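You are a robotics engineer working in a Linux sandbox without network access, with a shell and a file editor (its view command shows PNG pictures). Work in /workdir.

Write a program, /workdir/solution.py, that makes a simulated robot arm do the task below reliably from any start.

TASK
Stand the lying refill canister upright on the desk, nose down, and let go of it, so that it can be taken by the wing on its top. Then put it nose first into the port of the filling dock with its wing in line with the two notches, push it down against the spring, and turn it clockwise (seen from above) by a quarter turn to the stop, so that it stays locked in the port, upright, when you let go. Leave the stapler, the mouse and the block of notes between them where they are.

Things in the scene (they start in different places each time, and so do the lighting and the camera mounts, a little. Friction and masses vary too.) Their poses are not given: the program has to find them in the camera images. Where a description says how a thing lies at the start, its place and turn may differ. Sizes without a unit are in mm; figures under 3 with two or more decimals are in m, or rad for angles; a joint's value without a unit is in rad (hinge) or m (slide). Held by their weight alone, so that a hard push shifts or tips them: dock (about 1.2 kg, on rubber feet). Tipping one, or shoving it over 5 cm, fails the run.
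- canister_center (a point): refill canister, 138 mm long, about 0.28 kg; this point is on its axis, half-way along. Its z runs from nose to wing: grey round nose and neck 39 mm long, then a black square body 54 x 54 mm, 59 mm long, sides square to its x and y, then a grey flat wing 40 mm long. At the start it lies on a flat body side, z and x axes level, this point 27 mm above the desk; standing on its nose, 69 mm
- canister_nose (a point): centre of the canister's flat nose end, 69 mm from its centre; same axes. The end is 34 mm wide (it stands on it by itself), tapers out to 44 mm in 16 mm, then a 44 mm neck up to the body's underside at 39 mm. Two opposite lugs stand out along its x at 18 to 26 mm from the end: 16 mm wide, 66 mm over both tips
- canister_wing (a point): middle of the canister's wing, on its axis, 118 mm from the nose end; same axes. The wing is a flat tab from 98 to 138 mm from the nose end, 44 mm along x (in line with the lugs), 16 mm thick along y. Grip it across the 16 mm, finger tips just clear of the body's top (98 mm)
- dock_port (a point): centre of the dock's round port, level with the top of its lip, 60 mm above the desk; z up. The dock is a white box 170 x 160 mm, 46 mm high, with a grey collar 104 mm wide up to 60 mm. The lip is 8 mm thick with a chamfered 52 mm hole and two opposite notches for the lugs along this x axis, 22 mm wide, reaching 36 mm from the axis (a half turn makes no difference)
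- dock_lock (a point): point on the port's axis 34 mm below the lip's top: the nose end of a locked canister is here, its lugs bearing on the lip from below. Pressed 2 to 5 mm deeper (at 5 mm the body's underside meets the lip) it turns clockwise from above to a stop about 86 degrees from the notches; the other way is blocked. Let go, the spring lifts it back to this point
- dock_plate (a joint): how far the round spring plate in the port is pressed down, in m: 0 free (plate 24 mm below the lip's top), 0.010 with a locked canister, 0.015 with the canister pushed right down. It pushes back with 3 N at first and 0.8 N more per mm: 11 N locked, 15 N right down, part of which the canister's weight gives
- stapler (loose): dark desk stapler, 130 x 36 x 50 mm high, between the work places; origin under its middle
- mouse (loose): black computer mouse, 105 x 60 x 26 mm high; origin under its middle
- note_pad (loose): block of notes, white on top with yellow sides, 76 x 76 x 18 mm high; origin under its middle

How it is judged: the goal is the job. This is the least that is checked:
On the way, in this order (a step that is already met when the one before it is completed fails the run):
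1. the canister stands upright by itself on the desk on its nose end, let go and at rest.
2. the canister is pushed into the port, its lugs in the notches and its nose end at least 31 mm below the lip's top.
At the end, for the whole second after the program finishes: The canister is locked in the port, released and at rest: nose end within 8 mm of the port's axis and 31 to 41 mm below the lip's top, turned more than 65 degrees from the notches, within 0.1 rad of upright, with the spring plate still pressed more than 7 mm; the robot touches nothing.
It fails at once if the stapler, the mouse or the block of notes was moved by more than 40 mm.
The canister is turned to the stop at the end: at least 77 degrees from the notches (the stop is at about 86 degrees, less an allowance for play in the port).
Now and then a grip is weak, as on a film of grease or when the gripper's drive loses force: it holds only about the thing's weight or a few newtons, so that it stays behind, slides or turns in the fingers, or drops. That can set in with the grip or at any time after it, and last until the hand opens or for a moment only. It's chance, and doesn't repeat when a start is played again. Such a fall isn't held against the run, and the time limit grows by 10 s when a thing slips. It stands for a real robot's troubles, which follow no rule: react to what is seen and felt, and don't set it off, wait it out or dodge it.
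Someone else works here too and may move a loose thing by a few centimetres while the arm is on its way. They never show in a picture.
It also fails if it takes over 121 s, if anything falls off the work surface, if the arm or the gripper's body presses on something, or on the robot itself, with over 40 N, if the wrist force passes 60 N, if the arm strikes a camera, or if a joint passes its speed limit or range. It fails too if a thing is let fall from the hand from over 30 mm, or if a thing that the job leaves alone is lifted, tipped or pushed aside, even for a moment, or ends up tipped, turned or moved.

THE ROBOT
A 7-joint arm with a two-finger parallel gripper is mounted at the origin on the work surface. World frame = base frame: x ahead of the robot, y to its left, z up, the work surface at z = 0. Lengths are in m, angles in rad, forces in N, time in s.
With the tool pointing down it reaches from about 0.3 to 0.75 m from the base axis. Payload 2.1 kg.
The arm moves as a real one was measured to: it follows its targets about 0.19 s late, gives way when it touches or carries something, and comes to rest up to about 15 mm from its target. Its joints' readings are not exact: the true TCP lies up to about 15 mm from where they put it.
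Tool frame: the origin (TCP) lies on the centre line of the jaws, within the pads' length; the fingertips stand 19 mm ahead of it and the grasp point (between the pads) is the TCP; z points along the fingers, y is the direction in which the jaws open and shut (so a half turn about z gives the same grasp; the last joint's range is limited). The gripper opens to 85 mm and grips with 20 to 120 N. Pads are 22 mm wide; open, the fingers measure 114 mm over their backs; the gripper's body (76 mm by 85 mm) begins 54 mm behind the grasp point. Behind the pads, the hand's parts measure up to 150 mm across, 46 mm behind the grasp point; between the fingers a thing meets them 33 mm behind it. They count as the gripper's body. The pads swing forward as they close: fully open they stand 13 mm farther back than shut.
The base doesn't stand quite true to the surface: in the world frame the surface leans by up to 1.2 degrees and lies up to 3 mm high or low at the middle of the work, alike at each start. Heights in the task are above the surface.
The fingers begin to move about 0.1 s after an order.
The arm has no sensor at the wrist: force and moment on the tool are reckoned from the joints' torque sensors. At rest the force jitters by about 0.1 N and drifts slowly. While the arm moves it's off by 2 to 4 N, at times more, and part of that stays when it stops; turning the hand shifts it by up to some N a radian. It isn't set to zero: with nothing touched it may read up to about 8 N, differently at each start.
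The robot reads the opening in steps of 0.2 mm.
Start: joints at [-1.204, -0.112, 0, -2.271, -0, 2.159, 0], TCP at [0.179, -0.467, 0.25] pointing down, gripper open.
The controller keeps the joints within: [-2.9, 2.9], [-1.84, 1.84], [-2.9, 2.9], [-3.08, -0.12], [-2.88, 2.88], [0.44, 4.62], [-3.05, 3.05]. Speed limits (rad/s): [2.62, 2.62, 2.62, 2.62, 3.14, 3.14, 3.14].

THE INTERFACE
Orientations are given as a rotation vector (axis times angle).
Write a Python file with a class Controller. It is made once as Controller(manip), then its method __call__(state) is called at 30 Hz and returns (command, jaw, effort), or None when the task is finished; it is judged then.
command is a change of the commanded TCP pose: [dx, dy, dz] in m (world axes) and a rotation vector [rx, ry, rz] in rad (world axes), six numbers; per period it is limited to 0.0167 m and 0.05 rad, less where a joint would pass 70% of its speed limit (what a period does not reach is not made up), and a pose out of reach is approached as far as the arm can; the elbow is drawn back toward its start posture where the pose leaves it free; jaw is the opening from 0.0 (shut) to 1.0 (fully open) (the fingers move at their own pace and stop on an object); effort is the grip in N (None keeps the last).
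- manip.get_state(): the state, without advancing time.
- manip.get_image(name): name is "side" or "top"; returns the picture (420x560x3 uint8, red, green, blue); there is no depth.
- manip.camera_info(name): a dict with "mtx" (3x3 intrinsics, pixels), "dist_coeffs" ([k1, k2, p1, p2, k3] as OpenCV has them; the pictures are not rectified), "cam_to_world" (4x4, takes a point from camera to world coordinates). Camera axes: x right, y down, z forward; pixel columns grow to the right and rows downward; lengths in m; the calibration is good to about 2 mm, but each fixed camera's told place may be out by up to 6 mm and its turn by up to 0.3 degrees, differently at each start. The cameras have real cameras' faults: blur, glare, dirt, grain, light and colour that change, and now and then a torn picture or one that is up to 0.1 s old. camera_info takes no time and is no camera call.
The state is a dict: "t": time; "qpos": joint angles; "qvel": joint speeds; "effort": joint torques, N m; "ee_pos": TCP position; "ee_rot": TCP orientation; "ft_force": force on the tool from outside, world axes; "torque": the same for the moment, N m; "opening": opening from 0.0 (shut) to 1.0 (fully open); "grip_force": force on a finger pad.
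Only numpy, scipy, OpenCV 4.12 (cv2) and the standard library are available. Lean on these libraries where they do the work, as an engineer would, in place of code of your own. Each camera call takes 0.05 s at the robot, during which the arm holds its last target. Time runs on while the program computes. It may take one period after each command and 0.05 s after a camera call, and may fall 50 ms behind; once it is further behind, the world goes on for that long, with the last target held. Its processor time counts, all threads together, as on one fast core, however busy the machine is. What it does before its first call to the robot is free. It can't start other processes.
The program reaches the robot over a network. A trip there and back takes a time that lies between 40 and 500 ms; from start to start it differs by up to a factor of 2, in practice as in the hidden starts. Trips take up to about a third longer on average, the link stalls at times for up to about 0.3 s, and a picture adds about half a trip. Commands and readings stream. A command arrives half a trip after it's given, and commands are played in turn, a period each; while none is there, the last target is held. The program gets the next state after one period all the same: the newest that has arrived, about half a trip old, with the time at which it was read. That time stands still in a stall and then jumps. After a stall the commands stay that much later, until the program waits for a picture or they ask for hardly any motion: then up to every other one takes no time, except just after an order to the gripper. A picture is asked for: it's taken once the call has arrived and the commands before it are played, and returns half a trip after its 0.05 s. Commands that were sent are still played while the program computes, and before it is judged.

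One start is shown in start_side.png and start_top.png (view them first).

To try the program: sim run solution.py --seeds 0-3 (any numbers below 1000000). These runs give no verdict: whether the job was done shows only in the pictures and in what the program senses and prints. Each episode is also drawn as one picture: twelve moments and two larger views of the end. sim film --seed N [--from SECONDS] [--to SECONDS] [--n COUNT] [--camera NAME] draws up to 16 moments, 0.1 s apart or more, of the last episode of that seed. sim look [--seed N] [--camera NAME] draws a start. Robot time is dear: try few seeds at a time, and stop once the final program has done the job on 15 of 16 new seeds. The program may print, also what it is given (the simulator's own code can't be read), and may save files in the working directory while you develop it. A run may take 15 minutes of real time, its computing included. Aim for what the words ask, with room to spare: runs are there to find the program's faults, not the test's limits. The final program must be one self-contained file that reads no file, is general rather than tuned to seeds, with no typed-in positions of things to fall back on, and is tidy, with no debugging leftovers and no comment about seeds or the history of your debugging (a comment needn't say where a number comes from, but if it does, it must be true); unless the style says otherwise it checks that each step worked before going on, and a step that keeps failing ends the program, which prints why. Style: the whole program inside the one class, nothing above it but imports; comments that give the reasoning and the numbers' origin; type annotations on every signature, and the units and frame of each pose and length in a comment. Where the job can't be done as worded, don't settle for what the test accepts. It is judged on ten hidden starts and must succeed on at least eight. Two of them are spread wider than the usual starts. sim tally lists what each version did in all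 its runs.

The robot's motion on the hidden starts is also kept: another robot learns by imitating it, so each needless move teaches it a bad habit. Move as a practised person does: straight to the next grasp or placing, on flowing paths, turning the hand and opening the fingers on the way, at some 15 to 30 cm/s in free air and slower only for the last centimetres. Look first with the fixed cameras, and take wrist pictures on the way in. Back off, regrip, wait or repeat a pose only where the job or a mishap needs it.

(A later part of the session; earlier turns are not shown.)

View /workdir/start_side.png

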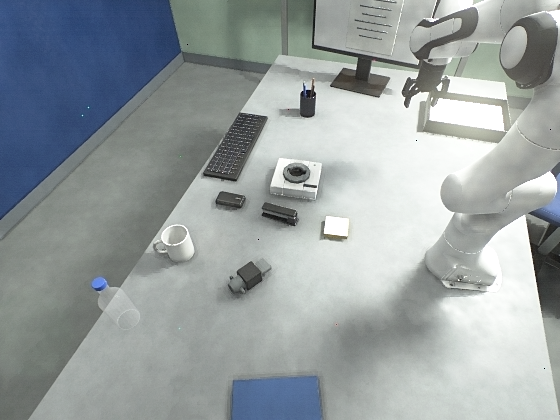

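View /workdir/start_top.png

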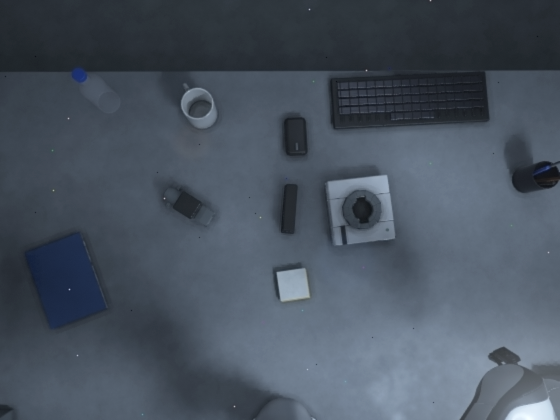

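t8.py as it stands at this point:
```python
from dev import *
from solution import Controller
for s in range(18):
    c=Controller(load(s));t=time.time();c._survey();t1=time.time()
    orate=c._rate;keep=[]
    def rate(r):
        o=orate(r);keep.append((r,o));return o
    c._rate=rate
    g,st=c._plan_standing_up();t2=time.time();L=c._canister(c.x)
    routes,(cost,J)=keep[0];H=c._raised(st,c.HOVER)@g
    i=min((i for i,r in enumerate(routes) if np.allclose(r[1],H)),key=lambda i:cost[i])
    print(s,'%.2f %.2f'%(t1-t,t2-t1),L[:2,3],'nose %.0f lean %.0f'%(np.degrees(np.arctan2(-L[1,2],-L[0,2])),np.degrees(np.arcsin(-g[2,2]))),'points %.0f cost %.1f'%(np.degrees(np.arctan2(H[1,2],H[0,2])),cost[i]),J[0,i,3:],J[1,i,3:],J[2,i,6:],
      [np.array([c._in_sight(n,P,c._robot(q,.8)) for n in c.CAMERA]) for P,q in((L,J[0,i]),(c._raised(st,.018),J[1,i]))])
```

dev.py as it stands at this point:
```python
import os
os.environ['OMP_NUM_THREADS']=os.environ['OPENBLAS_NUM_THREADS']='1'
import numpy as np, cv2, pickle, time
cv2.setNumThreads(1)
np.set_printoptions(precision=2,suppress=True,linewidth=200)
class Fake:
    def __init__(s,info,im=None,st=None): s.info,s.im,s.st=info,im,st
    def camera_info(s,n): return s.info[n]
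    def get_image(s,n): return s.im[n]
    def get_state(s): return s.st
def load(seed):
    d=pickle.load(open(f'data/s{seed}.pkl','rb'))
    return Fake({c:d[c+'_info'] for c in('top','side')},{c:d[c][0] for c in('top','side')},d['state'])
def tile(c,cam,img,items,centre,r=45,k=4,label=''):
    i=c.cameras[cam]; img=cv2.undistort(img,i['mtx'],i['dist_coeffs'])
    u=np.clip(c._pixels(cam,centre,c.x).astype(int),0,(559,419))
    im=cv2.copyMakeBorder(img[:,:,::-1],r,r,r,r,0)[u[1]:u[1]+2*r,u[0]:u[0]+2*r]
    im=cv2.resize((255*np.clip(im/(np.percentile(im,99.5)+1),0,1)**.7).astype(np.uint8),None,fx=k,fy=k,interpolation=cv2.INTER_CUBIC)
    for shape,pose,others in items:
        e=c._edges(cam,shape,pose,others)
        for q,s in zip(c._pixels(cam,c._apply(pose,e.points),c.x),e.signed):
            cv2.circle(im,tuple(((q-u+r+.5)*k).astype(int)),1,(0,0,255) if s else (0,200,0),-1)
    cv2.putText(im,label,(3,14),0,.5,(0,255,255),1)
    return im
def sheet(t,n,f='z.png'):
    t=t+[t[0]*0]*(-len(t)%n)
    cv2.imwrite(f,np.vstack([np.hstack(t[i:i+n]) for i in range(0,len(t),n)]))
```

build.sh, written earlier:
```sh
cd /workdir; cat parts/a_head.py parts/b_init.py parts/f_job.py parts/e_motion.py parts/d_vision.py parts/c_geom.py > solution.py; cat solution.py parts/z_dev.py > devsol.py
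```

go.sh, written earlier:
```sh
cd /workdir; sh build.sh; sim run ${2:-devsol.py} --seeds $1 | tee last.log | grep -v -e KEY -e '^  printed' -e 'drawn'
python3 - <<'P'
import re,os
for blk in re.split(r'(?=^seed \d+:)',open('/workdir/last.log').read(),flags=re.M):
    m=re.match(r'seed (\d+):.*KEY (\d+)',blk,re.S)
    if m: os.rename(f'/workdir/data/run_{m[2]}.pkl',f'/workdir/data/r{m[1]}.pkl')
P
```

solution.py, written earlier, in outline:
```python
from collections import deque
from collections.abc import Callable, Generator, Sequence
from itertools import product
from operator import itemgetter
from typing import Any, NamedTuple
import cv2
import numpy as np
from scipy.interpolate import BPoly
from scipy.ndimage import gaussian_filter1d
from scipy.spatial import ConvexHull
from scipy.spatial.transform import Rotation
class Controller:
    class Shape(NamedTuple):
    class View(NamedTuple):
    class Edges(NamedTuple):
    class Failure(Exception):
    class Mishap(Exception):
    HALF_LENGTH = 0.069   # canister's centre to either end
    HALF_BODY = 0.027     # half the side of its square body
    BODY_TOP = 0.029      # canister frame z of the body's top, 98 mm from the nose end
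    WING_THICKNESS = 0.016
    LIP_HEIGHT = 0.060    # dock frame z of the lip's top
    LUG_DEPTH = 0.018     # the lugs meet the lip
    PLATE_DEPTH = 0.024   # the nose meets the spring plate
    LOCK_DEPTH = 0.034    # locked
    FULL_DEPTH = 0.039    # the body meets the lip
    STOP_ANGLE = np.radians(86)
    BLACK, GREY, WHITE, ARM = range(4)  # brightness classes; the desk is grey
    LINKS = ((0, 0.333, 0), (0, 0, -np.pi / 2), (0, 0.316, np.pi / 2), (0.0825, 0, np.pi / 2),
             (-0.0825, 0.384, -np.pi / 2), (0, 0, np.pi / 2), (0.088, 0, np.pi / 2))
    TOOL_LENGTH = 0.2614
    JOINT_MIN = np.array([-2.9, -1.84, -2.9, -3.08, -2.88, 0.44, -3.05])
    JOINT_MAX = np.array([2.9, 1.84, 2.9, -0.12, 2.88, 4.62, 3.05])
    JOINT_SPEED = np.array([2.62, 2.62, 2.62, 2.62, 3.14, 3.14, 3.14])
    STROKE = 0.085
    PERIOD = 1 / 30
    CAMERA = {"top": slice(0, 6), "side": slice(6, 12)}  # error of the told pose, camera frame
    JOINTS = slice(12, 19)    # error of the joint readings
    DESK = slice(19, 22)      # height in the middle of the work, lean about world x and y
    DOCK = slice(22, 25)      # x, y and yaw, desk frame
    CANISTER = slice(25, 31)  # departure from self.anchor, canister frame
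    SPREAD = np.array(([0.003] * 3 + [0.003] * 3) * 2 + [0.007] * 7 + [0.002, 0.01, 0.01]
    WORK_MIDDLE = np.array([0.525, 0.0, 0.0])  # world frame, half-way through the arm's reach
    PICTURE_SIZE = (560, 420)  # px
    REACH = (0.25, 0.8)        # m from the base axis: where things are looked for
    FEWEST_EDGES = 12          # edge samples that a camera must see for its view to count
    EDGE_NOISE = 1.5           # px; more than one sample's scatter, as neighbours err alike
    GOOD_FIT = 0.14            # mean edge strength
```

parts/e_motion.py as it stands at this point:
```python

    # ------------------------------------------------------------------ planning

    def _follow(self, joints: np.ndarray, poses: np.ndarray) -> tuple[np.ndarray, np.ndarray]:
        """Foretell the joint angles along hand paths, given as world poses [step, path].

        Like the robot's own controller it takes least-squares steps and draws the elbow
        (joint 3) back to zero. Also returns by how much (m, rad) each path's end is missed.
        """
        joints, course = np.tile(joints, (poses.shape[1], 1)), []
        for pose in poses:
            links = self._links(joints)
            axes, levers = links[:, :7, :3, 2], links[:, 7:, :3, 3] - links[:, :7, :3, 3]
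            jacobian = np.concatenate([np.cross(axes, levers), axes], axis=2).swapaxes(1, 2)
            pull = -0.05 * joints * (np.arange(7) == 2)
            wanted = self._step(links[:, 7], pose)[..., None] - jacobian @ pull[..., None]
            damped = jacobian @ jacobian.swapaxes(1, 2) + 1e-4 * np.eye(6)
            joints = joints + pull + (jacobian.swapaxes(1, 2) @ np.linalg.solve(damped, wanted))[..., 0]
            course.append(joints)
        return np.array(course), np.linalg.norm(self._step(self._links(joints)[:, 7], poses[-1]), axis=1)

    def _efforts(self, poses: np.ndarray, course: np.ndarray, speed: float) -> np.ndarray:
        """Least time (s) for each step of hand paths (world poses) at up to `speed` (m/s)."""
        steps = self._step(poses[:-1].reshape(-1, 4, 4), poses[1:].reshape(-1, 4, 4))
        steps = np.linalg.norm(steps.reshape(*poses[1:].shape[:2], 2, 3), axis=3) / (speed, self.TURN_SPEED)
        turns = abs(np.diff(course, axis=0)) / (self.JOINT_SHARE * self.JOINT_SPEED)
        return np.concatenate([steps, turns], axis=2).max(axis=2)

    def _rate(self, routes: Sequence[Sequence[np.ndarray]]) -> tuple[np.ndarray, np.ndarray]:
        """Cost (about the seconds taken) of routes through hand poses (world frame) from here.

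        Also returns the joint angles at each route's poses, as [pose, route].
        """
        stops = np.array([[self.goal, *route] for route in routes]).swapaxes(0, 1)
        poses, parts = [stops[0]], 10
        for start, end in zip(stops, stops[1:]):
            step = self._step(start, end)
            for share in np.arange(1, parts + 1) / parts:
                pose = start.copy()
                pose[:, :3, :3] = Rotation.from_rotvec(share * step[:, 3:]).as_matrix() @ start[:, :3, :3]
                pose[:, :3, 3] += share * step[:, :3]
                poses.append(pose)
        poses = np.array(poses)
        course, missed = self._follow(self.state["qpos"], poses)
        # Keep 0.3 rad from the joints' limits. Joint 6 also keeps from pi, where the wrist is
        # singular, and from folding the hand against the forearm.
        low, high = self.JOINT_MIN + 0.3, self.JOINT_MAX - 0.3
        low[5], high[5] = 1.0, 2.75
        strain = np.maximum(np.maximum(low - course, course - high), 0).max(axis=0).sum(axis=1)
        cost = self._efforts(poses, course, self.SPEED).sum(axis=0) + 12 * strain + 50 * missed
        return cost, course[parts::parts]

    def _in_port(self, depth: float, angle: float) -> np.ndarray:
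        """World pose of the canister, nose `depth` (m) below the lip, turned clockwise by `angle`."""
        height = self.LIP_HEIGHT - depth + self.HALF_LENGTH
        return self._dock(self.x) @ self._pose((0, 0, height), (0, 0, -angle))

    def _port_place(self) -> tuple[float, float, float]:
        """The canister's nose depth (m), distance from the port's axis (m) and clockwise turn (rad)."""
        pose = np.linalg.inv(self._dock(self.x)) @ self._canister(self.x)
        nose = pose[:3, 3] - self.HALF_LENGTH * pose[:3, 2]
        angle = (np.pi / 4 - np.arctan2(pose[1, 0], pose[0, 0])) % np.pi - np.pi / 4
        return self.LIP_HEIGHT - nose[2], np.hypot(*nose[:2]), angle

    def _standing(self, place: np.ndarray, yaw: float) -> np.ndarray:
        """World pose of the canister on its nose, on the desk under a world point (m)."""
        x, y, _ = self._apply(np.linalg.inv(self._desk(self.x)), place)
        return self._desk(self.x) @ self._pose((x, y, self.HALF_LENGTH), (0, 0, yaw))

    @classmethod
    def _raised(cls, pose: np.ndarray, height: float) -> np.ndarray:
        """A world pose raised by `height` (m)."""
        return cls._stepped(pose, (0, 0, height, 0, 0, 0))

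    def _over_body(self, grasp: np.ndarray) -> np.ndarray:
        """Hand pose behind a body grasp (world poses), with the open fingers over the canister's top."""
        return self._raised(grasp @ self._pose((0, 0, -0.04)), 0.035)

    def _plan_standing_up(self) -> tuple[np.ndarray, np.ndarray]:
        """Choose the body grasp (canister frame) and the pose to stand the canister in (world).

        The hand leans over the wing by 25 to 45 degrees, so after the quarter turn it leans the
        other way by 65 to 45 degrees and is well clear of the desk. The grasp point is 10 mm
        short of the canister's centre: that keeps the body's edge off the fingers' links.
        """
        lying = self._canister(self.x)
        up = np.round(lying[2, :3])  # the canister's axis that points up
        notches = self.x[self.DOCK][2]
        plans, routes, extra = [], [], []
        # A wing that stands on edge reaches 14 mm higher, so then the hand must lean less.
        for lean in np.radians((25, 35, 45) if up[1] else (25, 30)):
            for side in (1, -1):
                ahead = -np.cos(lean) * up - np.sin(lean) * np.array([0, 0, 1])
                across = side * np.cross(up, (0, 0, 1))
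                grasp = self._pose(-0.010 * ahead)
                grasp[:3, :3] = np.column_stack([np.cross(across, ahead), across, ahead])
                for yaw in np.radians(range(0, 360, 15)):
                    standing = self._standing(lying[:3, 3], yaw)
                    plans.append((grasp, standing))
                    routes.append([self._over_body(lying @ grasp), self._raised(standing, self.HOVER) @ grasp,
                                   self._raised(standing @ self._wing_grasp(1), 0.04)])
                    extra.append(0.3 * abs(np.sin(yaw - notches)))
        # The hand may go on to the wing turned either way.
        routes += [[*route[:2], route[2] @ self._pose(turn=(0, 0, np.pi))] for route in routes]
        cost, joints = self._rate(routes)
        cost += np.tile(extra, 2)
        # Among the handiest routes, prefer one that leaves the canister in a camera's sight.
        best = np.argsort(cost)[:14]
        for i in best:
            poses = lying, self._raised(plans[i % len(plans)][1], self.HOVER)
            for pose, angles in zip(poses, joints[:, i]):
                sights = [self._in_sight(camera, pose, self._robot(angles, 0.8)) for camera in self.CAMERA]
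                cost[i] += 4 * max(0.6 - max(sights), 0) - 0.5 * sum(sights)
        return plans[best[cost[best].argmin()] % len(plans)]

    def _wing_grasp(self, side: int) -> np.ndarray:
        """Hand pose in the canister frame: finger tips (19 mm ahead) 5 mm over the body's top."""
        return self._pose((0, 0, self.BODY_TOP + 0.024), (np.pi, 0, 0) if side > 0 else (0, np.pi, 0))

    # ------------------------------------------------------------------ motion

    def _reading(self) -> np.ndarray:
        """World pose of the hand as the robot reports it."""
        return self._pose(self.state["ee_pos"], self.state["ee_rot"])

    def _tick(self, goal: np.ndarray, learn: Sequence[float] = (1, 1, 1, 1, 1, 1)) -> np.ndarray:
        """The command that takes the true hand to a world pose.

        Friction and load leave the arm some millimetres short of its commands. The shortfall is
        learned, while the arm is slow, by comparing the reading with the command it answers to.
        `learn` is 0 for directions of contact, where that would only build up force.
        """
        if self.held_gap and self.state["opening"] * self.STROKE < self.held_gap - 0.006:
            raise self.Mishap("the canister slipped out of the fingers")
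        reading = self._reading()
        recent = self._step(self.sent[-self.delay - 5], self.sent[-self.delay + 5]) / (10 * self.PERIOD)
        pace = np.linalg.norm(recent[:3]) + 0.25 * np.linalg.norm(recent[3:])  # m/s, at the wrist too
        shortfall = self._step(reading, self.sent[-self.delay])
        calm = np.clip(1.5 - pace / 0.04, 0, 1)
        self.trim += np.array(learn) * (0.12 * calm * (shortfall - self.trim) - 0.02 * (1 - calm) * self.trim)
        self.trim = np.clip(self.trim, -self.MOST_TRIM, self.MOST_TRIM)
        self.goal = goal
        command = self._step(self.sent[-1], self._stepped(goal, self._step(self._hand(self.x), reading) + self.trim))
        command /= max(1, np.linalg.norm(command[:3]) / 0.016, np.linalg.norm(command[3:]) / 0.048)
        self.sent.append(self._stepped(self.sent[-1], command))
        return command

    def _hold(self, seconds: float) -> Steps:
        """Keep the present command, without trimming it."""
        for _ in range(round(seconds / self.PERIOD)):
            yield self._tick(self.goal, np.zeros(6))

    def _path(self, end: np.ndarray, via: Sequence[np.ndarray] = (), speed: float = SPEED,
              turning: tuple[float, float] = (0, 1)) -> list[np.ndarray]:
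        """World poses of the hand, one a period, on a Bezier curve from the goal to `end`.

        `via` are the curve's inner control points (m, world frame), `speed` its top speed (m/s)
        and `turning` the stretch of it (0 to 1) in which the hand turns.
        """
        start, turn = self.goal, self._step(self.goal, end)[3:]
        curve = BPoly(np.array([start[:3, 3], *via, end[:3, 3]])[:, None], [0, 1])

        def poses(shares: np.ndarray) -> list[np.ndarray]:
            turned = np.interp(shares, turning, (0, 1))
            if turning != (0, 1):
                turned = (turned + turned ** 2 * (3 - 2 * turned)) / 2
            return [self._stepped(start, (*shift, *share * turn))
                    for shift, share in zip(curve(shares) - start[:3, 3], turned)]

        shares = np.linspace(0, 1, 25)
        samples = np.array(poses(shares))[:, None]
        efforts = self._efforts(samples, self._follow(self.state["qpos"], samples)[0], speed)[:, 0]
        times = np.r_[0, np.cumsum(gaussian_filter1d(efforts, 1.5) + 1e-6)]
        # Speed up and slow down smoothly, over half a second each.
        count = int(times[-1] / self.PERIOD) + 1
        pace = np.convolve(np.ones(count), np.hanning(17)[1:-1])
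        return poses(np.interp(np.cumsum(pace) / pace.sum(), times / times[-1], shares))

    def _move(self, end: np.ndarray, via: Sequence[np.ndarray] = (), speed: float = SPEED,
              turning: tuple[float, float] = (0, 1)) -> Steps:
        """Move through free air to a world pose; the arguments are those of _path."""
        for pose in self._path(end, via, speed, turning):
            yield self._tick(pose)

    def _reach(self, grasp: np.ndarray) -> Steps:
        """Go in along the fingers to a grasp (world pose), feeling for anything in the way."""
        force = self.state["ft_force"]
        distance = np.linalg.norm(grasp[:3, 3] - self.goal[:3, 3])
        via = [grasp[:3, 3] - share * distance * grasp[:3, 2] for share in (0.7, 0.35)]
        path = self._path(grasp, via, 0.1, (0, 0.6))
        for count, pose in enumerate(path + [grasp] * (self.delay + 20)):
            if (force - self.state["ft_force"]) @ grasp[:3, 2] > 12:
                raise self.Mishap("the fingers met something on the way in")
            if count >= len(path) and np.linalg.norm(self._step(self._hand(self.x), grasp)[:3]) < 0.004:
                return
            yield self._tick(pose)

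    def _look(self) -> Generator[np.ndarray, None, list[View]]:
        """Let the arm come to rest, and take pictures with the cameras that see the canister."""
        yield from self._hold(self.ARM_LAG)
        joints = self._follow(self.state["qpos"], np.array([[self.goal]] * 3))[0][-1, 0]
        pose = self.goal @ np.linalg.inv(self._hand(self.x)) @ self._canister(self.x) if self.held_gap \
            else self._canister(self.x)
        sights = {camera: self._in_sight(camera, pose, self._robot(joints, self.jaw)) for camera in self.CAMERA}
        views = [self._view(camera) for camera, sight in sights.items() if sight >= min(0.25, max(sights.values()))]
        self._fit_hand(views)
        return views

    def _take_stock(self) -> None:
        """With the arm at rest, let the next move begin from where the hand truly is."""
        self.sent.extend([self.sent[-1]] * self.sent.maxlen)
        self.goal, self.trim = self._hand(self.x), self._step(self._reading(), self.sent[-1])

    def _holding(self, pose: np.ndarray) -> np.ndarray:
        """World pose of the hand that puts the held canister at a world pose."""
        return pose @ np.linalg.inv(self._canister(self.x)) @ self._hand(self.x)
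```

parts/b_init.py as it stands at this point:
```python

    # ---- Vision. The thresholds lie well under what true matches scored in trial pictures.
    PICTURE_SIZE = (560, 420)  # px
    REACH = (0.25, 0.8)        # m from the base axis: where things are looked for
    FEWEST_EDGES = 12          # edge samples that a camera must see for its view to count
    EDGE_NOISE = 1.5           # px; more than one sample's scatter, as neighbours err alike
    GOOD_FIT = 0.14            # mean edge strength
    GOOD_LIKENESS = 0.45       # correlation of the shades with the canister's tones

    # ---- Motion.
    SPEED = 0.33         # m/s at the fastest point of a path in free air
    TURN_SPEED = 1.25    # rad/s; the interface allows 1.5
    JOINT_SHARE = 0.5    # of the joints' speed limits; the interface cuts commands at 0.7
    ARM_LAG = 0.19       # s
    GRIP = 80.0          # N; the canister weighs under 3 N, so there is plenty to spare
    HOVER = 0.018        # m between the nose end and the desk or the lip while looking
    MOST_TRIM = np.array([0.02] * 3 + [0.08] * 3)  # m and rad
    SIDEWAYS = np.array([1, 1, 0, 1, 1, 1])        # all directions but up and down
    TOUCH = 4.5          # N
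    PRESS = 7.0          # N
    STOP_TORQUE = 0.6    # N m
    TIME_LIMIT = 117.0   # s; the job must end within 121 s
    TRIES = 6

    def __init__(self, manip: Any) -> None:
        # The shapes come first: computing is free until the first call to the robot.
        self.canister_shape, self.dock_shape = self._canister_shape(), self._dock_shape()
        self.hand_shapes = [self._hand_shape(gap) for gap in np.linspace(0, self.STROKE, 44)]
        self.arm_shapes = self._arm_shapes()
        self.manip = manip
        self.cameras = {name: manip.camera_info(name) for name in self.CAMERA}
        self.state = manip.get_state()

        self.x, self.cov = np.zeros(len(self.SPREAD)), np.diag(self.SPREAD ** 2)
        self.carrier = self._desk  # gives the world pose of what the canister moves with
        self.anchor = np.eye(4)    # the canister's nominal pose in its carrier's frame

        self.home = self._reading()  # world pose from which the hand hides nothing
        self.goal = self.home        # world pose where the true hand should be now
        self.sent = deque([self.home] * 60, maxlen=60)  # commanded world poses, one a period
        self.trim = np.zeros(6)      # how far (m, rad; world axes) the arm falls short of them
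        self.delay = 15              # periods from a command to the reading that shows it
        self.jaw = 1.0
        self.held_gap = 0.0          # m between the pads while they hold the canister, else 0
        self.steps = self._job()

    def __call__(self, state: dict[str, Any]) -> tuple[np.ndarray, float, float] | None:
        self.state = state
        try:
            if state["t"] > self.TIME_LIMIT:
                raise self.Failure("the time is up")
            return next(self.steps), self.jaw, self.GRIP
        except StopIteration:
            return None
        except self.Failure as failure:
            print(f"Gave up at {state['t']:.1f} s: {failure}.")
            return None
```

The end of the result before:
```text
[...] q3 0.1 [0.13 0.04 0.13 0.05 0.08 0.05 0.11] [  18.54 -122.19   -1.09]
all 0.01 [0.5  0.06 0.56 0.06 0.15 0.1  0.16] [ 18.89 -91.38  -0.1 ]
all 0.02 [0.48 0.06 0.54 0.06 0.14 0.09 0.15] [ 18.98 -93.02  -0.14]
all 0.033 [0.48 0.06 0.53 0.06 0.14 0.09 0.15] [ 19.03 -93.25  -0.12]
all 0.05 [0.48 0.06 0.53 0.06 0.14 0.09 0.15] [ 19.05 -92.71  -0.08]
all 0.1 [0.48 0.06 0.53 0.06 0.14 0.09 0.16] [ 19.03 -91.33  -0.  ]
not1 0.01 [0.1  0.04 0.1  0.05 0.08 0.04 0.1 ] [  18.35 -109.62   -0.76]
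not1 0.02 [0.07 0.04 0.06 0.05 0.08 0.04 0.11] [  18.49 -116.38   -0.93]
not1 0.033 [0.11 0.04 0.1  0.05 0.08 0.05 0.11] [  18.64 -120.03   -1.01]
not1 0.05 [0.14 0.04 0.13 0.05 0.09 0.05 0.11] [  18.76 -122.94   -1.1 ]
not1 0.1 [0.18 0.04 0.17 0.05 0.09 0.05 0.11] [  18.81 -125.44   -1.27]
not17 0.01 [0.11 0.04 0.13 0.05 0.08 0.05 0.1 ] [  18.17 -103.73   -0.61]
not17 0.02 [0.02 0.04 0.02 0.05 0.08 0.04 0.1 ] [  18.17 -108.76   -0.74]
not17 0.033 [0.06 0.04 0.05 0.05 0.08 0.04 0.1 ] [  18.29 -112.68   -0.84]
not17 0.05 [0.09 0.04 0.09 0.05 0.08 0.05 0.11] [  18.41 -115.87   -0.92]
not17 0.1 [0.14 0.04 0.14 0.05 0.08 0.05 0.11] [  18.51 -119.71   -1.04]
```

```bash
cd /workdir; python3 - <<'E'
p='parts/e_motion.py';s=open(p).read()
s=s.replace("def _follow(self, joints: np.ndarray, poses: np.ndarray)","def _follow(self, poses: np.ndarray, periods: float)")
s=s.replace('''        Like the robot's own controller it takes least-squares steps and draws the elbow
        (joint 3) back to zero. Also returns by how much (m, rad) each path's end is missed.''','''        A step takes about `periods`. The robot's controller was measured to take least-squares
        steps, and to draw joints 2 to 6 back to their start by 2% a period where it is free to.
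        Also returns by how much (m, rad) each path's end is missed.''')
s=s.replace("np.tile(joints, (poses","np.tile(self.state[\"qpos\"], (poses")
s=s.replace("pull = -0.05 * joints * (np.arange(7) == 2)","pull = 0.02 * periods * (self.posture - joints) * (0, 1, 1, 1, 1, 1, 0)")
s=s.replace('self._follow(self.state["qpos"], poses)','self._follow(poses, 6)').replace('self._follow(self.state["qpos"], samples)','self._follow(samples, 2.5)').replace('self._follow(self.state["qpos"], np.array([[self.goal]] * 3))','self._follow(np.array([[self.goal]] * 3), 1)')
s=s.replace("(25, 35, 45) if up[1] else (25, 30)","(15, 25, 35, 45) if up[1] else (15, 25, 30)")
s=s.replace('''        cost += np.tile(extra, 2)
''','''        cost += np.tile(extra, 2)
        # Keep the wrist over the things on the desk: the dock, at 60 mm, is the highest near by.
        links = self._links(joints[1])
        lowest = np.min([(links[:, i, 2, :3] @ np.vstack(shape.corners).T).min(1) + links[:, i, 2, 3]
                         for i, shape in self.arm_shapes.items()], axis=0)
        cost += 100 * np.maximum(0.1 - lowest, 0)
''')
open(p,'w').write(s)
p='parts/b_init.py';s=open(p).read()
s=s.replace("        self.home =","        self.posture = self.state[\"qpos\"]\n        self.home =")
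open(p,'w').write(s)
E
sh build.sh; python3 t8.py | cut -c1-200; sh go.sh 4
```

```text
0 0.63 0.09 [ 0.5 -0.1] nose 28 lean 45 points 60 cost 3.8 [-2.62  1.75  2.53 -2.5 ] [-2.34  1.14  2.21  0.7 ] [0.32] [array([1.  , 0.97]), array([1.  , 0.97])]
1 0.63 0.09 [0.47 0.36] nose -20 lean 35 points 120 cost 11.6 [-2.35 -0.07  2.81  1.42] [-1.88  1.42  1.54  0.57] [-0.4] [array([0.95, 0.85]), array([0., 1.])]
2 0.56 0.09 [ 0.47 -0.15] nose -127 lean 35 points 75 cost 3.2 [-2.07 -0.78  1.87  2.67] [-2.15  0.68  2.03  0.67] [-0.06] [array([0.77, 0.63]), array([1.  , 0.98])]
3 0.58 0.08 [0.49 0.18] nose 125 lean 45 points -45 cost 3.8 [-1.93  0.44  1.96  0.76] [-2.36 -1.25  2.31  2.44] [2.71] [array([0.71, 1.  ]), array([0.97, 0.34])]
4 0.58 0.09 [ 0.45 -0.2 ] nose 73 lean 45 points -90 cost 2.8 [-2.11  0.66  1.99  0.66] [-2.45 -1.26  2.31  2.48] [2.72] [array([1., 1.]), array([0.9 , 0.11])]
5 0.61 0.08 [0.6  0.27] nose -115 lean 25 points 90 cost 4.4 [-1.2  -0.61  1.58 -0.33] [-1.97  0.49  2.56 -2.08] [-2.56] [array([0.87, 0.05]), array([0.95, 0.98])]
6 0.59 0.09 [ 0.54 -0.16] nose 89 lean 45 points -75 cost 3.0 [-1.73  0.51  1.85  0.75] [-2.3  -1.29  2.47  2.36] [2.55] [array([1., 1.]), array([0.92, 0.03])]
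7 0.57 0.08 [0.6  0.17] nose -125 lean 25 points 90 cost 4.0 [-1.41 -0.56  1.68 -0.3 ] [-1.95  0.58  2.33 -2.2 ] [-2.73] [array([0.84, 0.52]), array([0.95, 0.98])]
8 0.57 0.08 [ 0.58 -0.3 ] nose -119 lean 35 points 75 cost 3.1 [-1.63 -0.78  1.94  2.27] [-1.3   0.45  1.72  0.92] [-0.12] [array([0.74, 0.48]), array([1.  , 0.98])]
9 0.51 0.08 [0.62 0.25] nose 114 lean 45 points -45 cost 3.9 [-1.54  0.44  1.99  1.04] [-1.88 -0.93  2.37  2.12] [2.68] [array([0.74, 1.  ]), array([0.97, 0.32])]
10 0.52 0.08 [ 0.63 -0.15] nose 50 lean 45 points -121 cost 3.2 [-2.    1.04  2.34 -2.2 ] [-1.38 -0.47  1.77 -0.87] [0.2] [array([0.94, 0.97]), array([0.94, 0.  ])]
11 0.50 0.08 [ 0.52 -0.17] nose -107 lean 35 points 60 cost 3.2 [-2.06 -0.96  2.    2.45] [-2.14  0.75  2.27  0.82] [0.28] [array([0.85, 0.15]), array([1.  , 0.98])]
12 0.46 0.08 [0.42 0.2 ] nose 71 lean 45 points 60 cost 5.1 [-2.71  1.6   2.49  0.65] [-2.67  1.95  2.62 -2.57] [-2.19] [array([0.77, 1.  ]), array([0.55, 0.98])]
13 0.60 0.08 [0.6  0.32] nose -90 lean 25 points 90 cost 4.3 [-1.27 -0.76  1.67 -0.6 ] [-1.93  0.49  2.63 -2.04] [-2.5] [array([0.98, 0.05]), array([0.95, 0.98])]
14 0.56 0.08 [0.49 0.15] nose 124 lean 45 points -45 cost 3.6 [-1.93  0.42  1.92  0.72] [-2.43 -1.34  2.35  2.45] [2.64] [array([0.74, 0.98]), array([1.  , 0.34])]
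15 0.56 0.08 [ 0.59 -0.25] nose 32 lean 45 points -135 cost 3.1 [-2.12  1.24  2.45 -2.24] [-1.32 -0.41  1.7  -0.83] [0.29] [array([0.92, 0.98]), array([0.9 , 0.39])]
16 0.58 0.08 [0.47 0.32] nose 27 lean 15 points -90 cost 13.3 [-2.46 -0.67  2.91  0.66] [-0.79 -0.73  0.97 -0.66] [0.57] [array([0.58, 0.89]), array([1.  , 0.98])]
17 0.59 0.09 [ 0.5  -0.22] nose -100 lean 35 points 75 cost 3.1 [-2.22 -1.06  2.16  2.36] [-1.89  0.51  1.95  0.79] [-0.09] [array([0.82, 0.31]), array([1.  , 0.98])]
seed 4: ran (18.38 s, 0.97 s of it while the program computed)
  peaks (forces smoothed over 0.04 s; joint_speed as a share of its limit): {'wrist_N': 8.43, 'joint_speed': 0.53}
    At 16.3 s the canister wasn't where it should be.
    Gave up at 16.7 s: todo.
1 run
```

```bash
cd /workdir; cat > show.py <<'E'
from dev import *
import sys
from solution import Controller as C
np.set_printoptions(precision=1,suppress=True,linewidth=220)
seed=sys.argv[1];every=int(sys.argv[2]) if len(sys.argv)>2 else 6
t0,t1=(float(sys.argv[3]),float(sys.argv[4])) if len(sys.argv)>3 else (0,999)
d=pickle.load(open(f'data/r{seed}.pkl','rb'));m=Fake(d['info'],None,d['log'][0]['st']);c=C(m)
def setc(x,anchor,car,st): c.x,c.anchor,c.carrier,c.state=x,anchor,getattr(c,car),st
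print('delay',d['delay']);ph=None;k=0
S=np.array([1e3]*3+[57.3]*3)
for i,l in enumerate(d['log']):
    st=l['st'];setc(l['x'],l['anchor'],l['carrier'],st)
    k=0 if l['ph']!=ph else k+1;ph=l['ph']
    if every and k%every==0 and t0<=st['t']<=t1:
        dp,off,an=c._port_place()
        print('%.2f'%st['t'],l['ph'][-22:].ljust(22),'z%.0f'%(l['goal'][2,3]*1e3),'err',C._step(l['goal'],c._hand(c.x))*S,'trim',l['trim']*S,'F',st['ft_force'],'Tz%.2f'%st['torque'][2],'gap%.1f g%.0f'%(st['opening']*85,st['grip_force']),'d%.1f o%.1f a%.1f'%(dp*1e3,off*1e3,an*57.3) if off<.05 else '')
T=[]
for e in d['ev']:
    if e['n']=='_plan_standing_up': continue
    setc(e['pre'][0],e['pre'][2],e['pre'][3],e['st']);a=c._canister(c.x);h=c._hand(c.x)
    setc(e['post'][0],e['post'][2],e['post'][3],e['st']);b=c._canister(c.x);H=c._hand(c.x)
    print('%.1f'%e['t'],e['n'],e['cams'],e['r'],'cpu %.2f'%e['cpu'],'dcan',C._step(a,b)*S,'dhand',C._step(h,H)[:3]*1e3,'dq',c.x[12:19]*1e3,'desk',c.x[19:22]*1e3)
    if e['n'] in('_find_resting','_find_held'):
        for n,im,_ in e['npic']*[0] and d['pics'][e['npic']-len(e['cams']):e['npic']]:
            (hs,_),*o=c._surroundings()
            T.append(tile(c,n,im,[(c.canister_shape,b,c._surroundings()),(hs,H,o+[(c.canister_shape,b)])],b[:3,3],r=50,k=4,label='%s %.1f %s'%(e['n'],e['t'],e['r'])))
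sheet(T,4)
E
python3 show.py 4 5
```

View /workdir/z.png

```text
delay 15
0.00 stand_up/move          z249 err [-0. -0.  0. -0. -0.  0.] trim [ 0. -0.  0. -0.  0.  0.] F [-6.3 -1.5 -1.4] Tz0.30 gap85.0 g0 
1.75 stand_up/move          z247 err [-5.9 -5.4  1.2 -0.4 -0.   0.3] trim [ 0. -0.  0. -0. -0.  0.] F [-6.2 -1.5 -1.3] Tz0.27 gap85.0 g0 
1.91 stand_up/move          z242 err [-32.8 -29.6   6.9  -2.7  -0.1   2.2] trim [ 0. -0.  0. -0. -0.  0.] F [-6.2 -1.5 -1.5] Tz0.28 gap85.0 g0 
2.08 stand_up/move          z233 err [-72.  -65.   15.7  -7.4  -0.4   5.9] trim [ 0. -0.  0. -0. -0.  0.] F [-6.4 -1.5 -1.3] Tz0.26 gap85.0 g0 
2.22 stand_up/move          z223 err [-110.1 -100.2   26.   -13.6   -0.6   10.9] trim [ 0.  0.  0.  0. -0. -0.] F [-7.8 -1.3 -1. ] Tz0.30 gap85.0 g0 
2.38 stand_up/move          z210 err [-136.2 -126.4   36.9  -20.1   -0.8   16. ] trim [ 0.  0.  0.  0. -0. -0.] F [-8.5 -2.2  0.5] Tz0.32 gap85.0 g0 
2.57 stand_up/move          z193 err [-143.3 -133.4   48.5  -25.7   -1.    20.7] trim [ 0.  0.  0.  0. -0. -0.] F [-5.4 -0.5 -1.4] Tz0.25 gap85.0 g0 
2.63 stand_up/move          z167 err [-166.8 -152.9   71.2  -33.    -1.5   26.4] trim [ 0.  0.  0.  0. -0. -0.] F [-6.5 -1.1 -0.2] Tz0.36 gap85.0 g0 
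2.86 stand_up/move          z129 err [-144.7 -123.2   95.6  -33.1   -1.7   26.2] trim [ 0.  0.  0.  0. -0. -0.] F [-5.  -1.1 -1.8] Tz0.42 gap85.0 g0 
3.06 stand_up/move          z100 err [-104.5  -83.4  110.3  -25.5   -1.5   19.9] trim [ 0.  0.  0.  0. -0. -0.] F [-6.  -1.8 -1.1] Tz0.63 gap85.0 g0 
3.21 stand_up/move          z95 err [-71.2 -52.9  99.6 -18.4  -1.3  13.9] trim [ 0.  0.  0.  0. -0. -0.] F [-4.5 -0.7 -1. ] Tz0.57 gap85.0 g0 
3.24 p/look_again/look/hold z95 err [-64.  -46.5  95.3 -16.7  -1.2  12.6] trim [ 0.  0.  0.  0. -0. -0.] F [-5.2 -0.6 -2.1] Tz0.66 gap85.0 g0 
3.42 p/look_again/look/hold z95 err [-29.7 -13.3  64.5  -7.3  -0.8   5.6] trim [ 0.  0.  0.  0. -0. -0.] F [-2.  -1.4 -0.7] Tz0.35 gap85.0 g0 
3.42 stand_up/reach         z94 err [-24.6 -15.   65.2  -7.3  -1.3   4.5] trim [ 4.9 -1.3  1.2 -0.  -0.4 -1.2] F [-2.  -1.4 -0.7] Tz0.35 gap85.0 g0 
5.07 stand_up/reach         z91 err [-0.7  0.9  2.3  0.   0.   0. ] trim [ 4.9 -1.3  1.2 -0.  -0.4 -1.2] F [-6.2  2.  -2.1] Tz0.91 gap85.0 g0 
5.17 stand_up/reach         z81 err [-3.9  3.8 12.4  0.   0.2  0.3] trim [ 4.9 -1.3  1.2 -0.  -0.4 -1.2] F [-6.2  2.  -2.1] Tz0.93 gap85.0 g0 
5.41 stand_up/reach         z66 err [-8.5  3.6 27.6  0.   0.5  0.8] trim [ 4.9 -1.3  1.2 -0.  -0.4 -1.2] F [-6.2  2.  -2. ] Tz0.92 gap85.0 g0 
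5.53 stand_up/reach         z52 err [-12.7  -2.3  42.    0.    0.7   1.3] trim [ 4.9 -1.4  0.9 -0.  -0.4 -1.2] F [-6.1  1.9 -1.9] Tz0.90 gap85.0 g0 
5.63 stand_up/reach         z39 err [-16.3 -11.7  54.4   0.    0.8   1.3] trim [ 4.5 -1.3  0.7 -0.  -0.4 -1.1] F [-6.1  2.  -1.9] Tz0.91 gap85.0 g0 
5.88 stand_up/reach         z31 err [-16.4 -21.3  54.5  -0.3   0.8   0.8] trim [ 4.  -1.1  0.7 -0.  -0.4 -1. ] F [-5.9  1.3  0. ] Tz0.88 gap85.0 g0 
6.06 stand_up/reach         z30 err [-12.4 -21.5  40.6  -0.3   0.9  -0.1] trim [ 3.6 -1.   0.6 -0.  -0.3 -0.9] F [-5.4  1.1 -1.9] Tz0.80 gap85.0 g0 
6.24 stand_up/reach         z30 err [ -7.7 -14.4  23.2   0.1   0.8  -0.4] trim [ 3.3 -0.9  0.5 -0.  -0.3 -0.8] F [-4.9  0.1 -0.9] Tz0.69 gap85.0 g0 
6.36 stand_up/reach         z30 err [-4.5 -8.5 14.2  0.3  0.7 -0.4] trim [ 3.4 -0.3 -0.4 -0.  -0.3 -0.7] F [-5.9 -2.3 -0. ] Tz0.84 gap85.0 g0 
6.57 stand_up/reach         z30 err [-0.6 -0.3  4.7  0.5  0.8 -0.2] trim [ 4.   0.3 -2.7 -0.2 -0.7 -0.7] F [-5.9 -0.8 -0. ] Tz0.88 gap85.0 g0 
6.64 stand_up/grip/hold     z30 err [-0.2  0.8  3.6  0.5  0.8 -0.1] trim [ 3.9 -0.1 -3.  -0.3 -0.8 -0.7] F [-5.9 -1.7 -0.1] Tz0.88 gap85.0 g0 
6.85 stand_up/grip/hold     z30 err [-0.1  0.8  3.4  0.5  0.8 -0.1] trim [ 3.9 -0.1 -3.  -0.3 -0.8 -0.7] F [-5.6 -1.6  0.1] Tz0.81 gap85.0 g0 
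7.03 stand_up/grip/hold     z30 err [ 0.4  0.7  3.   0.3  0.7 -0. ] trim [ 3.9 -0.1 -3.  -0.3 -0.8 -0.7] F [-5.9 -1.7  0.2] Tz0.85 gap85.0 g0 
7.21 stand_up/grip/hold     z30 err [1.4 0.9 1.5 0.1 0.5 0.1] trim [ 3.9 -0.1 -3.  -0.3 -0.8 -0.7] F [-5.1 -1.4  0.2] Tz0.75 gap85.0 g0 
7.37 stand_up/grip/hold     z30 err [1.5 1.  0.7 0.  0.4 0.1] trim [ 3.9 -0.1 -3.  -0.3 -0.8 -0.7] F [-5.5 -0.9  1. ] Tz0.85 gap64.8 g1 
7.53 stand_up/move          z30 err [ 2.1  0.6  0.9 -0.   0.3  0.1] trim [ 3.6 -0.1 -3.1 -0.3 -0.8 -0.7] F [-4.8 -0.8 -0.1] Tz0.70 gap52.9 g86 
7.71 stand_up/move          z38 err [ 2.1  0.6 -7.7 -0.   0.3  0. ] trim [ 2.7 -0.4 -3.5 -0.3 -1.  -0.7] F [-5.2 -1.1 -0.5] Tz0.77 gap52.9 g86 
7.85 stand_up/move          z72 err [  1.9  -0.1 -41.7   0.9   0.2  -0.1] trim [ 2.3 -0.5 -3.7 -0.3 -1.  -0.7] F [-5.2 -1.  -0.7] Tz0.79 gap52.9 g86 
8.05 stand_up/move          z102 err [  1.5  -1.8 -71.8  12.1  -1.5  -1.8] trim [ 2.  -0.6 -3.8 -0.3 -1.  -0.7] F [-5.2 -0.7 -0.9] Tz0.79 gap52.9 g86 
8.19 stand_up/move          z118 err [  1.   -3.7 -87.7  23.8  -3.2  -3.6] trim [ 1.8 -0.5 -3.5 -0.3 -1.  -0.6] F [-4.8 -0.3 -3. ] Tz0.74 gap52.9 g86 
8.37 stand_up/move          z127 err [  1.8  -6.3 -93.9  34.9  -5.1  -5.2] trim [ 1.6 -0.5 -3.1 -0.2 -0.9 -0.6] F [-4.8  0.7 -7.2] Tz0.74 gap52.9 g86 
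8.53 stand_up/move          z131 err [  6.8 -13.4 -77.8  42.   -7.2  -5.8] trim [ 1.5 -0.4 -2.8 -0.2 -0.8 -0.5] F [-5.1  0.3 -9.2] Tz0.68 gap52.9 g86 
8.68 stand_up/move          z133 err [ 11.3 -20.1 -54.1  42.4  -7.4  -5.8] trim [ 1.3 -0.4 -2.6 -0.2 -0.7 -0.5] F [-4.4 -2.2 -6.6] Tz0.52 gap52.9 g86 
8.85 stand_up/move          z132 err [ 15.7 -14.  -27.2  37.9  -6.3  -5. ] trim [ 1.2 -0.4 -2.3 -0.2 -0.6 -0.4] F [-5.6 -2.5 -5.4] Tz0.62 gap52.9 g86 
8.93 stand_up/move          z129 err [ 15.2  -9.4 -16.8  40.5  -6.2  -5.3] trim [ 1.1 -0.3 -2.1 -0.2 -0.6 -0.4] F [-5.  -1.6 -4. ] Tz0.52 gap52.9 g86 
9.20 stand_up/move          z121 err [ 6.  -2.  -1.6 34.2 -4.1 -4.7] trim [ 1.  -0.3 -1.9 -0.1 -0.5 -0.3] F [-4.5  1.9 -3.4] Tz0.20 gap52.9 g86 
9.32 stand_up/move          z104 err [ 1.8 -3.8 16.  37.4 -4.1 -5.5] trim [ 0.9 -0.3 -1.7 -0.1 -0.5 -0.3] F [-4.7  0.9 -3.7] Tz0.12 gap52.9 g86 
9.53 stand_up/move          z90 err [ 1.8 -3.2 30.4 27.2 -3.1 -3.8] trim [ 0.8 -0.2 -1.5 -0.1 -0.4 -0.3] F [-4.8  1.  -2.5] Tz-0.00 gap52.9 g86 
9.68 look_at_held/look/hold z89 err [-1.  -0.9 30.6 19.9 -2.1 -2.6] trim [ 0.7 -0.2 -1.5 -0.1 -0.4 -0.3] F [-2.2  0.5 -2.8] Tz-0.06 gap52.9 g86 
9.78 look_at_held/look/hold z89 err [-5.   0.4 28.4 13.6 -1.  -1.8] trim [ 0.7 -0.2 -1.5 -0.1 -0.4 -0.3] F [-2.7  0.5 -3.8] Tz-0.13 gap52.9 g86 
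9.82 stand_up/set_down      z80 err [-1.3 -1.  34.  10.4 -1.2 -1.2] trim [ 5.2 -2.3  5.5 -1.3 -0.8  0.1] F [-1.7  0.2 -3.4] Tz-0.10 gap52.9 g86 
10.76 stand_up/set_down      z80 err [-0.3  1.8  0.3  0.1  0.1  0.1] trim [ 5.  -2.7  5.5 -1.3 -0.8  0.1] F [-6.9  2.9 -3.6] Tz-0.60 gap52.9 g86 
10.93 stand_up/set_down      z79 err [-3.   5.1  1.3  0.8  0.3 -0.2] trim [ 4.9 -3.   5.5 -1.3 -0.9  0. ] F [-6.9  3.  -3.7] Tz-0.57 gap52.9 g86 
11.09 stand_up/set_down      z78 err [-4.7  6.7  2.   1.2  0.5 -0.4] trim [ 4.8 -3.1  5.5 -1.3 -0.9  0. ] F [-6.6  3.  -3.6] Tz-0.58 gap52.9 g86 
11.24 stand_up/set_down      z77 err [-5.1  6.   3.5  1.   0.5 -0.4] trim [ 5.  -3.   5.5 -1.2 -0.9  0. ] F [-7.   3.4 -3.5] Tz-0.60 gap52.9 g86 
11.42 stand_up/set_down      z73 err [-3.9  3.4  7.2  0.5  0.4 -0.2] trim [ 5.2 -3.2  5.5 -1.2 -0.9  0.1] F [-7.5  4.3 -3.2] Tz-0.67 gap52.9 g86 
11.59 stand_up/set_down      z70 err [-2.2  0.2  9.7  0.   0.3 -0.1] trim [ 5.9 -3.3  5.5 -1.2 -1.   0.1] F [-7.1  4.  -3.4] Tz-0.64 gap52.9 g86 
11.74 stand_up/set_down      z67 err [-1.2 -0.8 12.7 -0.2  0.3 -0.1] trim [ 6.2 -2.9  5.5 -1.2 -1.1  0.1] F [-6.8  4.4 -1.4] Tz-0.70 gap52.9 g86 
11.92 stand_up/set_down      z63 err [-0.4 -1.2 16.1 -0.5  0.2 -0. ] trim [ 6.  -2.5  5.5 -1.  -1.1  0.1] F [-6.5  4.5 -0.9] Tz-0.69 gap52.9 g86 
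12.07 stand_up/set_down      z60 err [ 0.3 -1.7 19.4 -0.8  0.1  0. ] trim [ 5.8 -2.2  5.5 -0.8 -1.1  0.1] F [-6.7  4.7  0.4] Tz-0.72 gap52.9 g86 
12.13 stand_up/release/hold  z59 err [-0.8 -2.5 18.3 -0.8  0.2  0. ] trim [ 5.7 -2.1  5.5 -0.8 -1.1  0.1] F [-6.7  4.9  1.2] Tz-0.73 gap52.9 g86 
12.30 stand_up/release/hold  z59 err [ 0.1 -3.  18.3 -1.1  0.1  0.1] trim [ 5.7 -2.1  5.5 -0.8 -1.1  0.1] F [-6.6  5.2  2.7] Tz-0.76 gap52.9 g86 
12.48 stand_up/release/hold  z59 err [ 0.6 -3.3 18.3 -1.3  0.   0.1] trim [ 5.7 -2.1  5.5 -0.8 -1.1  0.1] F [-6.9  5.9  4.6] Tz-0.82 gap52.9 g87 
12.67 stand_up/release/hold  z59 err [ 1.  -3.5 18.2 -1.5 -0.   0.1] trim [ 5.7 -2.1  5.5 -0.8 -1.1  0.1] F [-5.6  4.8  0.1] Tz-0.63 gap54.2 g0 
12.70 take_wing/move         z59 err [ 1.1 -3.3 17.4 -1.4 -0.1  0.1] trim [ 5.6 -1.7  3.4 -0.6 -1.1  0.1] F [-5.6  4.4  0.4] Tz-0.56 gap58.8 g0 
12.87 take_wing/move         z67 err [ 0.2 -6.2  4.2 -1.1  0.  -0.1] trim [ 5.4 -0.6 -2.  -0.1 -1.1  0.1] F [-5.1  3.1 -0.4] Tz-0.49 gap81.6 g0 
13.00 take_wing/move         z101 err [  0.3 -17.4 -32.8  -1.1   0.1  -0.2] trim [ 5.4  0.  -3.   0.1 -1.1  0.2] F [-5.1  3.   0.2] Tz-0.51 gap85.0 g0 
13.13 take_wing/move         z136 err [  0.9 -21.9 -67.8  -3.7   2.7   6. ] trim [ 5.1  0.5 -3.4  0.2 -1.1  0.2] F [-5.5  3.3  0.2] Tz-0.54 gap85.0 g0 
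13.26 take_wing/move         z154 err [  1.5 -20.6 -85.9  -7.9   6.9  16.5] trim [ 4.6  0.6 -3.6  0.3 -1.   0.2] F [-5.3  3.3  0.7] Tz-0.52 gap85.0 g0 
13.53 take_wing/move         z165 err [  5.4 -11.9 -94.8 -11.9  10.8  27.2] trim [ 4.2  0.5 -3.2  0.2 -0.9  0.2] F [-6.5  2.1 -2.9] Tz-0.57 gap85.0 g0 
13.69 take_wing/move         z173 err [ 12.6   1.5 -77.  -15.1  13.5  35.8] trim [ 3.8  0.5 -2.9  0.2 -0.8  0.2] F [-4.8  4.7 -2.9] Tz-0.45 gap85.0 g0 
13.82 take_wing/move         z177 err [ 14.3   9.2 -54.9 -17.3  15.1  40.6] trim [ 3.4  0.4 -2.6  0.2 -0.8  0.1] F [-3.3  2.1 -2.8] Tz-0.28 gap85.0 g0 
14.00 take_wing/move         z179 err [ 13.3  14.6 -28.3 -17.5  14.8  40.8] trim [ 3.1  0.4 -2.4  0.2 -0.7  0.1] F [-2.7  3.7 -1.6] Tz-0.22 gap85.0 g0 
14.18 take_wing/move         z177 err [ 11.2  14.6 -14.  -16.8  14.7  40.7] trim [ 2.8  0.4 -2.1  0.2 -0.6  0.1] F [-3.7  4.2 -2.4] Tz-0.18 gap85.0 g0 
14.33 take_wing/move         z171 err [  9.6  13.5  -2.8 -17.   15.1  41.4] trim [ 2.5  0.3 -1.9  0.1 -0.6  0.1] F [-4.   5.  -2.4] Tz-0.12 gap85.0 g0 
14.53 take_wing/move         z163 err [  6.5   9.6   8.1 -14.1  13.1  34.6] trim [ 2.3  0.3 -1.8  0.1 -0.5  0.1] F [-2.8  6.3 -1.4] Tz0.02 gap85.0 g0 
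14.69 take_wing/move         z162 err [ 3.6  6.1 10.8 -9.8  9.8 24.7] trim [ 2.1  0.3 -1.6  0.1 -0.5  0.1] F [-2.4  5.8 -1.1] Tz0.10 gap85.0 g0 
14.74 g/look_again/look/hold z162 err [ 3.8  4.8 10.9 -8.4  8.6 21.6] trim [ 2.1  0.3 -1.6  0.1 -0.5  0.1] F [-3.   5.  -1.6] Tz0.13 gap85.0 g0 
14.87 g/look_again/look/hold z162 err [ 5.7  0.9  9.7 -5.2  5.5 13.9] trim [ 2.1  0.3 -1.6  0.1 -0.5  0.1] F [-2.8  5.4 -0.6] Tz0.24 gap85.0 g0 
15.74 g/look_again/look/hold z160 err [ 0.2  0.4  0.   0.  -0.  -0.1] trim [-0.1  2.8  1.3  0.3 -1.4 -1.4] F [-1.8  2.5 -0.8] Tz0.16 gap85.0 g0 
15.81 recover/hold           z160 err [-0.  -0.1  0.  -0.   0.   0. ] trim [-0.3  2.4  1.3  0.3 -1.4 -1.2] F [-1.9  2.5 -0.7] Tz0.17 gap85.0 g0 
16.54 recover/hold           z160 err [-0.  -0.1  0.   0.  -0.  -0. ] trim [-0.3  2.4  1.3  0.3 -1.4 -1.2] F [-2.2  2.5 -0.8] Tz0.19 gap85.0 g0 
16.70                        z160 err [-0.  -0.1  0.   0.  -0.  -0. ] trim [-0.3  2.4  1.3  0.3 -1.4 -1.2] F [-2.2  2.5 -0.7] Tz0.19 gap85.0 g0 
0.8 _find_dock ['top', 'side'] True cpu 0.30 dcan [ 0.   0.   1.9 -0.2  0.3  0. ] dhand [0. 0. 0.] dq [0. 0. 0. 0. 0. 0. 0.] desk [-1.3 -2.8  6.1]
0.8 _find_resting ['top', 'side'] True cpu 0.14 dcan [ 450.2 -198.9   22.9   89.6  -13.1  -13.4] dhand [0. 0. 0.] dq [0. 0. 0. 0. 0. 0. 0.] desk [-1.8  2.9  3. ]
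0.8 _find_canister ['top', 'side'] True cpu 0.27 dcan [ 450.2 -198.9   22.9   89.6  -13.1  -13.4] dhand [0. 0. 0.] dq [0. 0. 0. 0. 0. 0. 0.] desk [-1.8  2.9  3. ]
0.8 _fit_hand ['top', 'side'] None cpu 0.03 dcan [-1.5 -0.8  0.3 -0.   0.   0. ] dhand [ 3.3  2.6 -2.5] dq [ 3.8  2.9  3.6 -2.2  2.2 -0.2  0.7] desk [-1.6  2.4  3.1]
4.8 _fit_hand ['top', 'side'] None cpu 0.03 dcan [ 3.9 -2.2 -1.7  0.1 -0.   0.4] dhand [-1.9  2.1 -1.1] dq [ 4.3  2.   3.3 -7.7  1.6 -0.8  0.5] desk [-2.9  3.8  2.2]
4.8 _find_resting ['top', 'side'] True cpu 0.10 dcan [ 0.1 -0.5 -0.9  0.1 -0.1 -0.4] dhand [-0.1 -0.1  0.2] dq [ 4.3  1.3  3.2 -7.9  1.2 -0.9  0.5] desk [-3.3  5.4  0.9]
10.5 _fit_hand ['top'] None cpu 0.01 dcan [-0.2  0.5 -0.4  0.1 -0.  -0.1] dhand [-0.2  0.5 -0.4] dq [ 4.1  1.5  3.5 -8.2  3.1  0.4  1.2] desk [-3.3  5.7  1. ]
10.5 _find_held ['top'] True cpu 0.04 dcan [-0.2  4.4 -2.9 -0.   0.  -0. ] dhand [-0.2  0.4 -1.7] dq [ 4.4  5.1  2.  -7.5  3.6  3.8  1.4] desk [-2.5  3.2  2.2]
15.4 _fit_hand ['side'] None cpu 0.02 dcan [ 0.  0.  0. -0.  0.  0.] dhand [ 0.  -0.2  0.2] dq [ 1.1  7.2  2.6 -8.9  3.9  5.3  1.4] desk [-1.5  2.8  2.5]
15.4 _find_resting ['side'] False cpu 0.04 dcan [0. 0. 0. 0. 0. 0.] dhand [0. 0. 0.] dq [ 1.1  7.2  2.6 -8.9  3.9  5.3  1.4] desk [-1.5  2.8  2.5]
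16.3 _fit_hand ['side'] None cpu 0.01 dcan [ 0.  0. -0. -0.  0.  0.] dhand [ 0.  -0.2  0.1] dq [ 1.2  6.9  2.2 -9.   4.2  5.6  2. ] desk [-1.5  2.7  2.6]
16.3 _find_resting ['side'] False cpu 0.03 dcan [0. 0. 0. 0. 0. 0.] dhand [0. 0. 0.] dq [ 1.2  6.9  2.2 -9.   4.2  5.6  2. ] desk [-1.5  2.7  2.6]
```

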